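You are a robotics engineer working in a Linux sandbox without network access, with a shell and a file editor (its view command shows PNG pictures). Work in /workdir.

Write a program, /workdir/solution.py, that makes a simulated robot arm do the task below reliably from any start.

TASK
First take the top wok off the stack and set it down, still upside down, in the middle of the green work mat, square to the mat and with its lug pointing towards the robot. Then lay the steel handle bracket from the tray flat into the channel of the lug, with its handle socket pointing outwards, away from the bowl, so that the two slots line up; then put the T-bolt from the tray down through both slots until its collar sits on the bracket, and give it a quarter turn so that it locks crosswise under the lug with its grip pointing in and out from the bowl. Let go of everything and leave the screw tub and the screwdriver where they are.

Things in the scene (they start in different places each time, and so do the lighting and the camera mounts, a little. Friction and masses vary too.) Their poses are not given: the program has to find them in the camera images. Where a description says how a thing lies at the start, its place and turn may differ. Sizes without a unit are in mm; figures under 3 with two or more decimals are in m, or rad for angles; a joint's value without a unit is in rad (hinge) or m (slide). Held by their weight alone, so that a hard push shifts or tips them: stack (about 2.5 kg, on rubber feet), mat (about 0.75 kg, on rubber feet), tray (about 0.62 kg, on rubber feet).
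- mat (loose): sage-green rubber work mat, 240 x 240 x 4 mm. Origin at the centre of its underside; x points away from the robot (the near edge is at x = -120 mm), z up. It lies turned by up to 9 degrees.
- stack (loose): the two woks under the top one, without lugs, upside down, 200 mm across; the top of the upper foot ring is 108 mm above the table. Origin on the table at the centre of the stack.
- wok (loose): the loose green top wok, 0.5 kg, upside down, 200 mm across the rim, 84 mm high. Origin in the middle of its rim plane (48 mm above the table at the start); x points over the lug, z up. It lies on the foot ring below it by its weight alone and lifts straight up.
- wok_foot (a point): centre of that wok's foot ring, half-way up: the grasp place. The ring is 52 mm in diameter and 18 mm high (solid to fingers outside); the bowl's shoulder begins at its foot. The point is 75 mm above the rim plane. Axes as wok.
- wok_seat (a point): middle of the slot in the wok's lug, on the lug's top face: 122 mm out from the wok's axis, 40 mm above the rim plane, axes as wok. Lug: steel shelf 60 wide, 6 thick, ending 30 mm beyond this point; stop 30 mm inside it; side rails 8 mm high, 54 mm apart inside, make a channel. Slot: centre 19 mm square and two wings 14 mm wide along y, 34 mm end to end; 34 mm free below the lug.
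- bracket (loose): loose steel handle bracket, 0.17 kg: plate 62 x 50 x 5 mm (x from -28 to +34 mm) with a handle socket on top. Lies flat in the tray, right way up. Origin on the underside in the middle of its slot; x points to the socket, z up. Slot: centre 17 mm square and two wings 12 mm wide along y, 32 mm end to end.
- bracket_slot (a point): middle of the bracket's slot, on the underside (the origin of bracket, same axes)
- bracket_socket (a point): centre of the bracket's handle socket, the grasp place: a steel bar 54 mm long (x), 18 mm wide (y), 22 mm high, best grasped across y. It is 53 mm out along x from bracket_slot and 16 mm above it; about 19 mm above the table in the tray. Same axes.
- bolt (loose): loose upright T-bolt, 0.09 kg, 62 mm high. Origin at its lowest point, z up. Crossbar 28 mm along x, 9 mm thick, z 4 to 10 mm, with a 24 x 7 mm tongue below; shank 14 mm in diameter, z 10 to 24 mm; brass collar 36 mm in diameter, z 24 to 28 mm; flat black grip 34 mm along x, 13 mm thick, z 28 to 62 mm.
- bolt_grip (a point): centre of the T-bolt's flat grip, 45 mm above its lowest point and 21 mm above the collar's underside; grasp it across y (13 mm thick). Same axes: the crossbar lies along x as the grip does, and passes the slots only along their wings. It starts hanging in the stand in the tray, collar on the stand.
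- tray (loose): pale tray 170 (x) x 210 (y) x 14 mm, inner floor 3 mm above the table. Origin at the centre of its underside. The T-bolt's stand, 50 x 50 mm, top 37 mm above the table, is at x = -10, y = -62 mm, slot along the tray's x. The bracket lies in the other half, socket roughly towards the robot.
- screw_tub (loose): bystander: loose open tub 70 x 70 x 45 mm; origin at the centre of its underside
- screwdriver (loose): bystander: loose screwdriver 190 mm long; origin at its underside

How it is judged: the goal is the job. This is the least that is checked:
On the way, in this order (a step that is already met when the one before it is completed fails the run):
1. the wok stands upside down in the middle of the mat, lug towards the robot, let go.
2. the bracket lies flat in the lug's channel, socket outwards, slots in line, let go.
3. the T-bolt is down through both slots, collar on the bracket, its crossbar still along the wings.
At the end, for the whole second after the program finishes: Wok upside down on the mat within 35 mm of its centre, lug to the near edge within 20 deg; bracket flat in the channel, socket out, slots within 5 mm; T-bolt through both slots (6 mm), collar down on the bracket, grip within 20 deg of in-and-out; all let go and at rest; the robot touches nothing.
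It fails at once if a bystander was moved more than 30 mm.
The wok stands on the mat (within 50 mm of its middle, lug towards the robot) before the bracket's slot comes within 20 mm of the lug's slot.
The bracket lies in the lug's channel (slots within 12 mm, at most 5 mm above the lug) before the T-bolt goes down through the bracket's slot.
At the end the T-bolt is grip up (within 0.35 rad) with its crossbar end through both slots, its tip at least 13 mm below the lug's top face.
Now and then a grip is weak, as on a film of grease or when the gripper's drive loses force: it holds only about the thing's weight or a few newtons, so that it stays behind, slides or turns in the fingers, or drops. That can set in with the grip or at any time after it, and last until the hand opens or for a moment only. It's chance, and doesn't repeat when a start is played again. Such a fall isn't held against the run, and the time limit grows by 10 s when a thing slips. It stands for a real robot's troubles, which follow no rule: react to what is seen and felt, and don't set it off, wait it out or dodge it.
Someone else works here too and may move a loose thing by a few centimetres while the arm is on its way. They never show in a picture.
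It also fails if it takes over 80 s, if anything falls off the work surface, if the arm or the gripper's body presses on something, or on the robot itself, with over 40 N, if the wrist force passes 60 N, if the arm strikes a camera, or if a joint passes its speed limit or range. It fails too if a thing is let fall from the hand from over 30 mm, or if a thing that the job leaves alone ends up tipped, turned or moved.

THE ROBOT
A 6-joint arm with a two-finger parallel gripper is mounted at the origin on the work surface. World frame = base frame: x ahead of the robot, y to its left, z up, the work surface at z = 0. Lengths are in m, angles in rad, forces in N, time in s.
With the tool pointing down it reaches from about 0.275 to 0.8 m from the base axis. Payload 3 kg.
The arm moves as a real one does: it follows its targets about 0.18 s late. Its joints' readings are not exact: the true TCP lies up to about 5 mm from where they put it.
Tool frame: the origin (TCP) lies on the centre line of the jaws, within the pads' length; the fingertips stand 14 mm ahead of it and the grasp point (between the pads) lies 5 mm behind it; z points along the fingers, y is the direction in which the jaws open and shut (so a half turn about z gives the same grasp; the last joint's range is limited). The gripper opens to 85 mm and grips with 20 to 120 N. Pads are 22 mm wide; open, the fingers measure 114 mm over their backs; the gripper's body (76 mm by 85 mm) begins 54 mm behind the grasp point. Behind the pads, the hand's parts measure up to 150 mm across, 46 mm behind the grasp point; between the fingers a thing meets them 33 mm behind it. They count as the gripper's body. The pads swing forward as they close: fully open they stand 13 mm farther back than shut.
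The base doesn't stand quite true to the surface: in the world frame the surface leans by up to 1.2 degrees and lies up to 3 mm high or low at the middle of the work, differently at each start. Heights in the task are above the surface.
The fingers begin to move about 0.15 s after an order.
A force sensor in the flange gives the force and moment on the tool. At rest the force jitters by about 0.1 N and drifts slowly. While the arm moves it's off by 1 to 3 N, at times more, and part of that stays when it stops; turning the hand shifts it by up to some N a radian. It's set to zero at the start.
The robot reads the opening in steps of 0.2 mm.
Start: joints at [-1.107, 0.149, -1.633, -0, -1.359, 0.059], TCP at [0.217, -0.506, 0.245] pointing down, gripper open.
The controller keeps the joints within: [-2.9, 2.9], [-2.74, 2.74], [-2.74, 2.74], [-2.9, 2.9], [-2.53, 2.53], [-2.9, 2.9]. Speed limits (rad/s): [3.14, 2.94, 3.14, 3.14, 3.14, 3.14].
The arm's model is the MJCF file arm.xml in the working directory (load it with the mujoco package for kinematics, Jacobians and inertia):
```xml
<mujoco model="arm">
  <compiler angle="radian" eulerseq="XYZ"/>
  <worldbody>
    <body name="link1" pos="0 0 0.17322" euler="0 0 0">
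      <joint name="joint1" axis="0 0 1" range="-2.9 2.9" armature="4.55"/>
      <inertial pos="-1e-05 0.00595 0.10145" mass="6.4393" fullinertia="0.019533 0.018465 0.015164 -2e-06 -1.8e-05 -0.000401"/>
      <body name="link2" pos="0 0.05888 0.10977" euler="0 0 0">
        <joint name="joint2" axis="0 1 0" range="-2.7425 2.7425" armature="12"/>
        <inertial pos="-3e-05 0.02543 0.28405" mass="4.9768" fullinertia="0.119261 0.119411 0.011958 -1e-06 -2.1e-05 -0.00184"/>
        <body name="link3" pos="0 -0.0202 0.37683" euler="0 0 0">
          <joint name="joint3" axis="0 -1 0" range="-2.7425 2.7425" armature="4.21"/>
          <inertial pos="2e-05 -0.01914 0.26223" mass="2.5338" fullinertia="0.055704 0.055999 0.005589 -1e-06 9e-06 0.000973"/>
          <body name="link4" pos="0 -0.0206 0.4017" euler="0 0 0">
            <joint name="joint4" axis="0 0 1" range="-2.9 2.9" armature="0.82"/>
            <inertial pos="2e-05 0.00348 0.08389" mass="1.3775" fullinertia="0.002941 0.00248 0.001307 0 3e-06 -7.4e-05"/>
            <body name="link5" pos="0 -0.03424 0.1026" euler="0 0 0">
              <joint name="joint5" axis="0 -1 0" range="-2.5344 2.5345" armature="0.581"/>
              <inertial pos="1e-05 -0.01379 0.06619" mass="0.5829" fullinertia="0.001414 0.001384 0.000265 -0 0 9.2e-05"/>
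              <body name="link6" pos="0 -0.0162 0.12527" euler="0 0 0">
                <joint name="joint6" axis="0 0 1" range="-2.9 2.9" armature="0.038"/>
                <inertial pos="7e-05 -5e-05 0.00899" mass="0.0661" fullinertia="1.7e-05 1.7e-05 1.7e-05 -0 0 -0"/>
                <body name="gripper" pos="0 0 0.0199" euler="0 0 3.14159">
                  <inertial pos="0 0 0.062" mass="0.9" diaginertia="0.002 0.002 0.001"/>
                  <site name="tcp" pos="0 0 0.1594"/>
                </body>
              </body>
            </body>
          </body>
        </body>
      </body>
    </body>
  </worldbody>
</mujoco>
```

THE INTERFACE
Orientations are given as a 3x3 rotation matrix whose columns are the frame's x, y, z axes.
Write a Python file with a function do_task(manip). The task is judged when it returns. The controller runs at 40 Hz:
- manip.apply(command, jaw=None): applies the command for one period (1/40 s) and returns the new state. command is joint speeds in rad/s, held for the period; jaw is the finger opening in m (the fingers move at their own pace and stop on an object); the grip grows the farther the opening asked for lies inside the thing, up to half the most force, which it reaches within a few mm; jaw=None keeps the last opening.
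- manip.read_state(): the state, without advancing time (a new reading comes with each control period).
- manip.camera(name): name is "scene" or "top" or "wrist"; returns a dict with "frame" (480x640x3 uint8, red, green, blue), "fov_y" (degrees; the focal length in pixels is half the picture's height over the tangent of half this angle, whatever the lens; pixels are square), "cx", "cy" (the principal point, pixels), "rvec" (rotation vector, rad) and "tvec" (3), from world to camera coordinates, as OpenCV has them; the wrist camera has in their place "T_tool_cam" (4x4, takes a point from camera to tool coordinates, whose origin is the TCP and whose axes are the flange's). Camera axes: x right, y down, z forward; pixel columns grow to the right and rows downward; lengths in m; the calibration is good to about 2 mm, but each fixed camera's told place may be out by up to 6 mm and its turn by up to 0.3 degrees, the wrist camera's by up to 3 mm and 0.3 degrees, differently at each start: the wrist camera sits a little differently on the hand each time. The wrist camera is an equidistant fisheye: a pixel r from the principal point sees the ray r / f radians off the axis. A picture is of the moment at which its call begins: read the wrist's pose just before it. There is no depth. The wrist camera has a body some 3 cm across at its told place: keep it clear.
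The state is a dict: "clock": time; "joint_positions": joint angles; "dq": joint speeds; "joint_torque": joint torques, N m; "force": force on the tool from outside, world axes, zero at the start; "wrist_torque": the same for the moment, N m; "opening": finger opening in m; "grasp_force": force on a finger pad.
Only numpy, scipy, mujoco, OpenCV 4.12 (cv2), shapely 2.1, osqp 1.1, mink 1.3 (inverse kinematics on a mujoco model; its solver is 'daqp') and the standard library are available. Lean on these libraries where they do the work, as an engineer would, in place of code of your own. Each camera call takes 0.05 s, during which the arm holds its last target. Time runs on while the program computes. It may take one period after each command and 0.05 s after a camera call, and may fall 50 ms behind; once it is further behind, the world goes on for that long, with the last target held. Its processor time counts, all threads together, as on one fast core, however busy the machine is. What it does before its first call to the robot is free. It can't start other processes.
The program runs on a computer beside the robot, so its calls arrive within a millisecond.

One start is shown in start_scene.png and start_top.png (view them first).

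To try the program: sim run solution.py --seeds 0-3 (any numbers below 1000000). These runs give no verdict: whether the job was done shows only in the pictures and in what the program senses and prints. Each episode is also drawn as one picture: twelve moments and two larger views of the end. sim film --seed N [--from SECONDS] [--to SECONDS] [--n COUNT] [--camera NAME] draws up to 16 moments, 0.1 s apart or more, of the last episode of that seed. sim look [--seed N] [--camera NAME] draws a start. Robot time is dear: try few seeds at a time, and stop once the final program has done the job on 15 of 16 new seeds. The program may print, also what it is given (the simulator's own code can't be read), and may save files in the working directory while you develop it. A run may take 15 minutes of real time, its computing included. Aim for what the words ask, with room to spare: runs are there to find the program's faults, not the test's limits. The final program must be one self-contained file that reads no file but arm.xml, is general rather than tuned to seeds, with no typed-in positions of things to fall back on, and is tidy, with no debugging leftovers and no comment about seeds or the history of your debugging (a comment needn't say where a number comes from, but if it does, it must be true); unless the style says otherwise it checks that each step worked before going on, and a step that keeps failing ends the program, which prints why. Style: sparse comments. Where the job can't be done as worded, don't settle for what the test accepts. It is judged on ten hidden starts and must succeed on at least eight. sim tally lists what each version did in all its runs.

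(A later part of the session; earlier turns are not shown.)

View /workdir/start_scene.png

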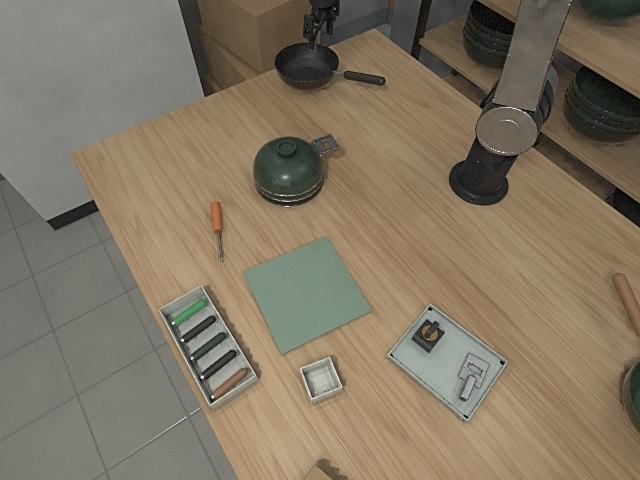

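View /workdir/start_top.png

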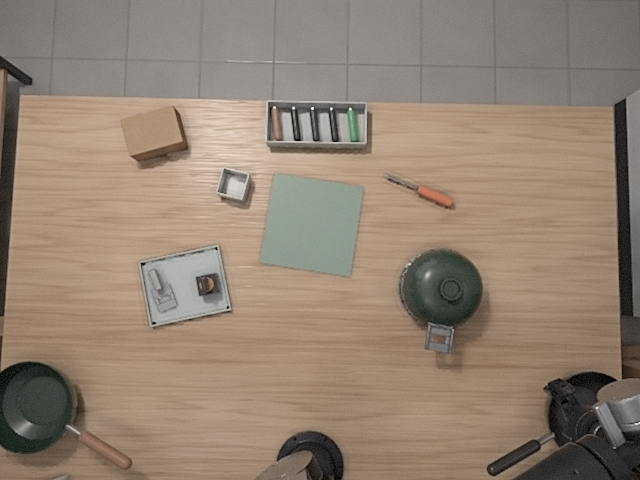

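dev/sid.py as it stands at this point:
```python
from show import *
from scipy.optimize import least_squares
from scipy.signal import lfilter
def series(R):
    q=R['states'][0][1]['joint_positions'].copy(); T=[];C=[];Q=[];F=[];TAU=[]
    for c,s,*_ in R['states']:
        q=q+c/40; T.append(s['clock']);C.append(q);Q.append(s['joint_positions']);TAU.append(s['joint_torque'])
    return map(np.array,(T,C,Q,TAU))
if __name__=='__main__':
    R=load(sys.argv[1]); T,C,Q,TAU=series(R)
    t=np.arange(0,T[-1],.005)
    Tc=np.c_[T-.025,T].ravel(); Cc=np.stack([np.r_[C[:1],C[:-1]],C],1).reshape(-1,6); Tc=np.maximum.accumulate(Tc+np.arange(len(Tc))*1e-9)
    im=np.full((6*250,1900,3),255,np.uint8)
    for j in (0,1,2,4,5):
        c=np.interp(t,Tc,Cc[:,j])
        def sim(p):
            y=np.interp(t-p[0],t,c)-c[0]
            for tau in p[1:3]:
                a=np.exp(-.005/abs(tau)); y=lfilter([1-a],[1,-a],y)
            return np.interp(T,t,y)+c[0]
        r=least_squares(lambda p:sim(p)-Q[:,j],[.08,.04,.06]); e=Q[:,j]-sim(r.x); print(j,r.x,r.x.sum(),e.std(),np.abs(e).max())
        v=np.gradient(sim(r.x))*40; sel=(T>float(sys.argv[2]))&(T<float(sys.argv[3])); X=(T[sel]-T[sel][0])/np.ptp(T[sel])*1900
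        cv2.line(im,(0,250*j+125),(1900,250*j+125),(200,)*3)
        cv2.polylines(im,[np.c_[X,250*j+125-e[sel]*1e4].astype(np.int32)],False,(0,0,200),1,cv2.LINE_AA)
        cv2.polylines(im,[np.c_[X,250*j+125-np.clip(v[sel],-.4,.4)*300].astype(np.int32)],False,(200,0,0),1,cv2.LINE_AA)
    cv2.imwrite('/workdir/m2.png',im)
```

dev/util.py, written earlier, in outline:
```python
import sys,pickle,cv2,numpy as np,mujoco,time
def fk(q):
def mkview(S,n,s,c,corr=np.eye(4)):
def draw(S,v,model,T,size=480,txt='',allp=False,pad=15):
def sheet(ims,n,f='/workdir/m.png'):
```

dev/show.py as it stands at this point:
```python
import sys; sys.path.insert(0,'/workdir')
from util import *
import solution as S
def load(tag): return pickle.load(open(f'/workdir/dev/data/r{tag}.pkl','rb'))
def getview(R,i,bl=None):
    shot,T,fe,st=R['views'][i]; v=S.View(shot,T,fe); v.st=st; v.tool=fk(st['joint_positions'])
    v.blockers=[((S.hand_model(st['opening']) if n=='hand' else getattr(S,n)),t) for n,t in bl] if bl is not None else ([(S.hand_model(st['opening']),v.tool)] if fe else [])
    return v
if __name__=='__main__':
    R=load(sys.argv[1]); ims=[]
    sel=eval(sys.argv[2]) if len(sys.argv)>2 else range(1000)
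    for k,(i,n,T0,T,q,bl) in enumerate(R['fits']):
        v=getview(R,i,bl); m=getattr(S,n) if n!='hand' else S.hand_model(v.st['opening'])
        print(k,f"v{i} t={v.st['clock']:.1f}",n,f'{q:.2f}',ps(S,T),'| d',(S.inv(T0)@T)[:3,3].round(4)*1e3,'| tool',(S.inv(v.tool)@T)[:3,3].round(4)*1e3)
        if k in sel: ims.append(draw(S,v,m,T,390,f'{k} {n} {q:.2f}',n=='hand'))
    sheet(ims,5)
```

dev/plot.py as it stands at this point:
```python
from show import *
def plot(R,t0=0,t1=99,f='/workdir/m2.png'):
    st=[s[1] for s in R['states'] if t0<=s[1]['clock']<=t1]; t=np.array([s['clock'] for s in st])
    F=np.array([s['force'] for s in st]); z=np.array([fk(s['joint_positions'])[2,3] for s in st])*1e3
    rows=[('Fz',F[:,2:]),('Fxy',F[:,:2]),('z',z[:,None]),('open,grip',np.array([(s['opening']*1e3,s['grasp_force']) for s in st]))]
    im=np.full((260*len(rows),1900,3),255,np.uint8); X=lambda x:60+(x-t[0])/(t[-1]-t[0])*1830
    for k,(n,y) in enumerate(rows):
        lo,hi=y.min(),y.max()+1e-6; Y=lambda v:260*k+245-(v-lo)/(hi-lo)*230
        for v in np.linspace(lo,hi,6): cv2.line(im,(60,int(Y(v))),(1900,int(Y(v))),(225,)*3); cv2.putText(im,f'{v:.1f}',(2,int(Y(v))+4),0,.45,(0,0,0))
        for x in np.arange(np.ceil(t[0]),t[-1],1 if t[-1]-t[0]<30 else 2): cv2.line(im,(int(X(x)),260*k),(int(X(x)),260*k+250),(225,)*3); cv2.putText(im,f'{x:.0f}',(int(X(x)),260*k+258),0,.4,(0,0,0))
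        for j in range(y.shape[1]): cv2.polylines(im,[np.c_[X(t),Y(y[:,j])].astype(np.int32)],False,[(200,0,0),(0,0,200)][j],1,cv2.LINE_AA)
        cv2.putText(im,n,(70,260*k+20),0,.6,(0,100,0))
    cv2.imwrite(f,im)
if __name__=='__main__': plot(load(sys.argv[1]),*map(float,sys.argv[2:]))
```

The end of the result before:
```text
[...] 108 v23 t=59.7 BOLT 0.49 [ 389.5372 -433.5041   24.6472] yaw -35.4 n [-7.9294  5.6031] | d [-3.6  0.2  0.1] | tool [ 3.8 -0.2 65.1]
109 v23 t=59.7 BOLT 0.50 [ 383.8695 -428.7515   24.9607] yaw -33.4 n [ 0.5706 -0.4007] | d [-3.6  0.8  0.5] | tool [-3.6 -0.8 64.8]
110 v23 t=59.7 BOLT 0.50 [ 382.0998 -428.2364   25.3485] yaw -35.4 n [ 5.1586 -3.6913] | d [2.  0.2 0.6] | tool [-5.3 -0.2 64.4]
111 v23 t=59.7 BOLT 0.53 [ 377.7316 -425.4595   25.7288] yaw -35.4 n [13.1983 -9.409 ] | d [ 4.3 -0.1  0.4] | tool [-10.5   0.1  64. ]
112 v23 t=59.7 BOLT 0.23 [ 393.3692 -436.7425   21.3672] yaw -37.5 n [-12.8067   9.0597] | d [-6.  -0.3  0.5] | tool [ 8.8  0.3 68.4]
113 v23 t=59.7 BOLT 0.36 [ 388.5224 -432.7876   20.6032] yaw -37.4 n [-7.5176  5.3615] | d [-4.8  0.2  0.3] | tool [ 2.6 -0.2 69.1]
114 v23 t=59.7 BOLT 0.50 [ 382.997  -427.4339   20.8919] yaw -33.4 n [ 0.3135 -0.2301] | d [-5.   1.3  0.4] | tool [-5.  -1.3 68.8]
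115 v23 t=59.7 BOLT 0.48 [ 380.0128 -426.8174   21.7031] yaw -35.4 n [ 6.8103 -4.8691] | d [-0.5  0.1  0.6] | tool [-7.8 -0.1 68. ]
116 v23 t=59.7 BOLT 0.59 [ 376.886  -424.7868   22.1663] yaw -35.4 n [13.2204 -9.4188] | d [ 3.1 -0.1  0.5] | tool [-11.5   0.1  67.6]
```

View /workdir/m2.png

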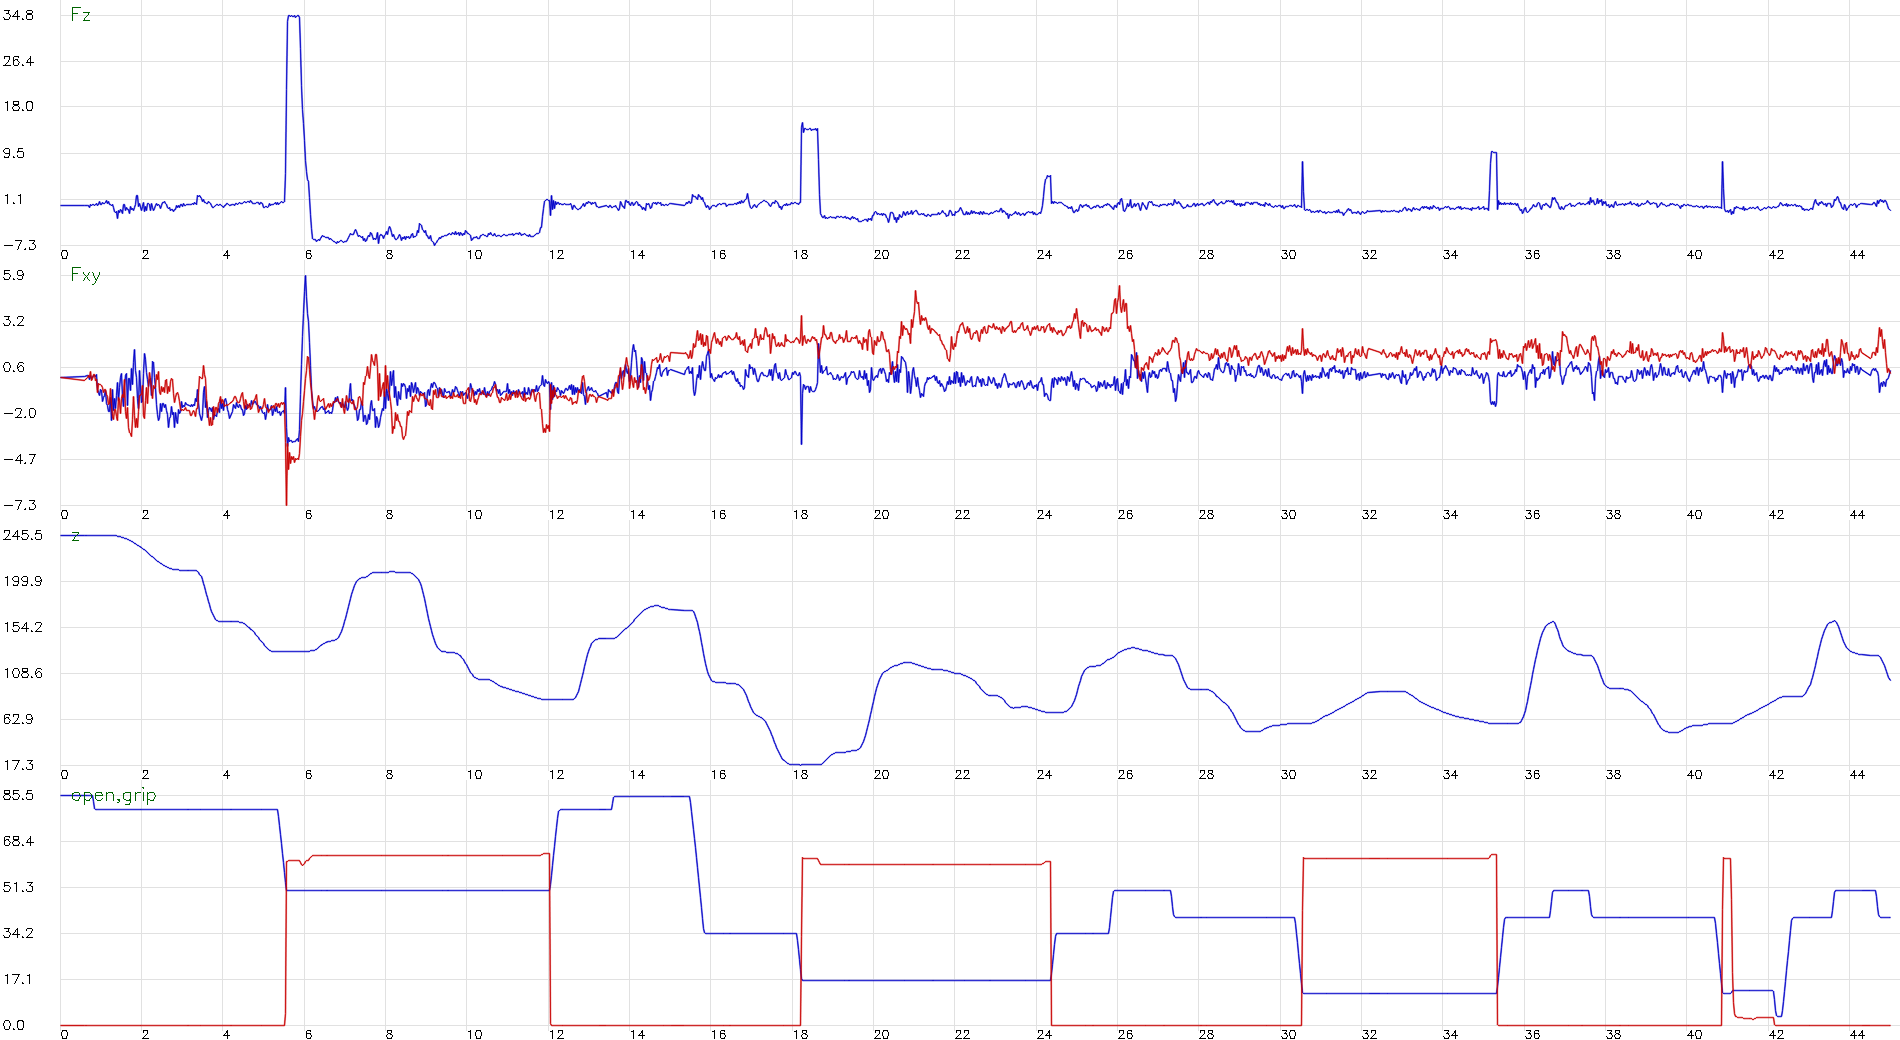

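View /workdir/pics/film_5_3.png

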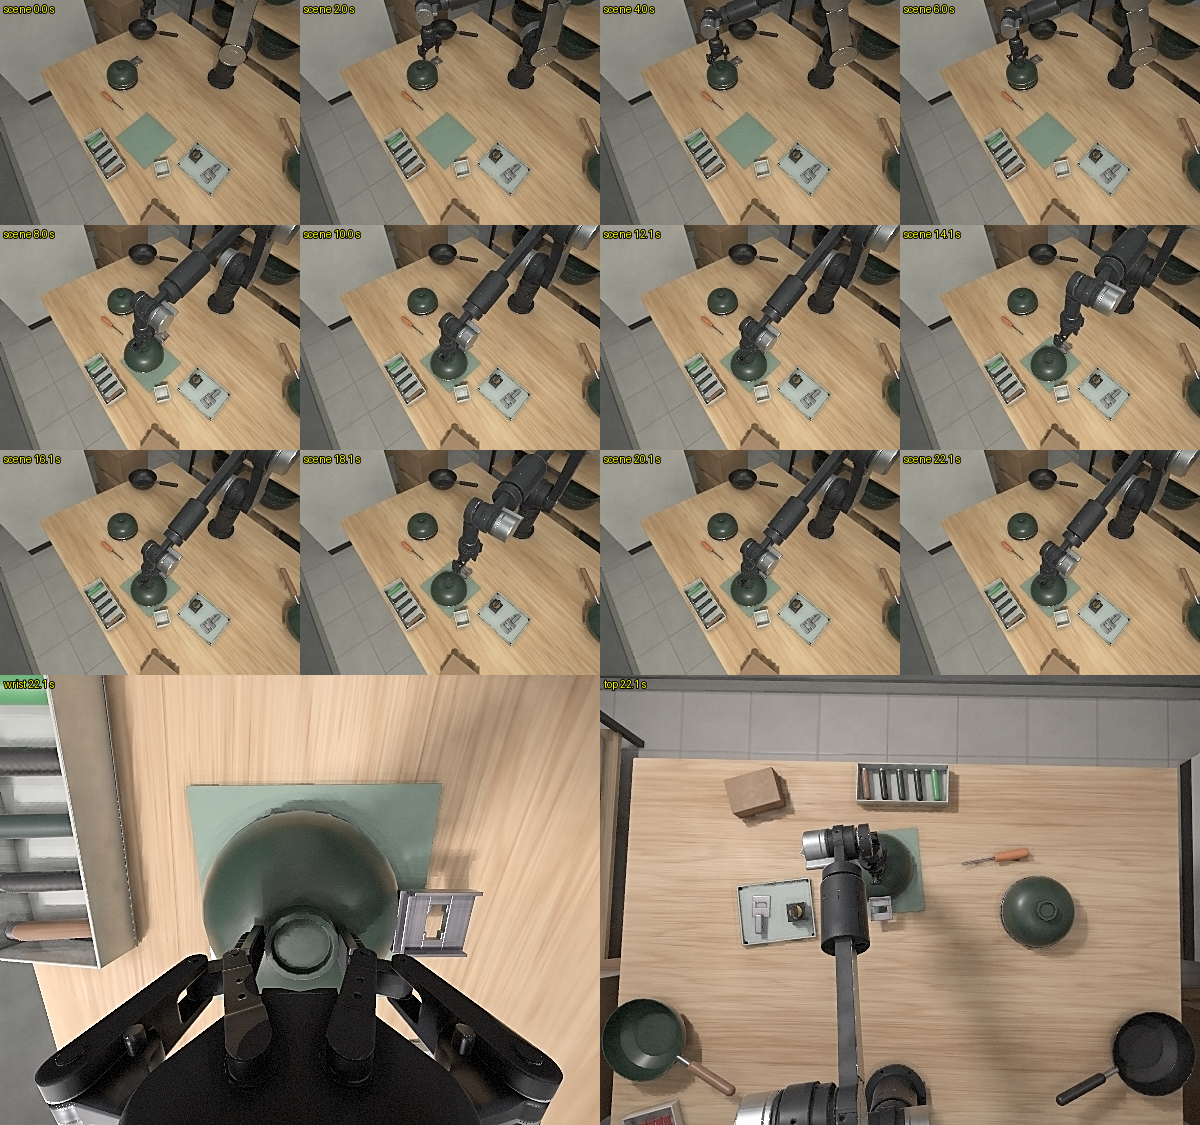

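```bash
cd /workdir/dev; cat > sid3.py <<'E'
from sid import *
import util
R=load(sys.argv[1]); T,C,Q,TAU=series(R)
def grav(q):
    d=util._d; d.qpos[:]=q; d.qvel[:]=0; mujoco.mj_forward(util._m,d); return d.qfrc_bias.copy()
G=np.array([grav(q) for q in Q]); a,b=float(sys.argv[2]),float(sys.argv[3]); sel=(T>a)&(T<b); X=(T[sel]-a)/(b-a)*1900
im=np.full((4*380,1900,3),255,np.uint8)
for k,j in enumerate((0,1,2,4)):
    y0=380*k+190; cv2.line(im,(0,y0),(1900,y0),(200,)*3)
    tau=(TAU-G)[sel,j]; sc=170/np.percentile(np.abs(tau),97); cv2.putText(im,f'j{j+1} tau full {170/sc:.1f}Nm; red cmd-q 17mrad; blue dq 0.17',(5,y0-170),0,.6,(0,0,0))
    for y,c in ((tau*sc,(0,150,0)),((C-Q)[sel,j]*1e4,(0,0,200)),(np.gradient(Q[:,j],T+np.arange(len(T))*1e-6)[sel]*1000,(200,0,0))):
        cv2.polylines(im,[np.c_[X,y0-np.clip(y,-185,185)].astype(np.int32)],False,c,1,cv2.LINE_AA)
for t in np.arange(np.ceil(a),b): x=int((t-a)/(b-a)*1900); cv2.line(im,(x,0),(x,1520),(220,)*3); cv2.putText(im,f'{t:.0f}',(x,1515),0,.5,(0,0,0))
cv2.imwrite('/workdir/m2.png',im)
E
python sid3.py 7045 21 35; python show.py 7045 "(3,10,13,20,21,22,23,27,30,61)" >/dev/null
```

View /workdir/m2.png

View /workdir/m.png

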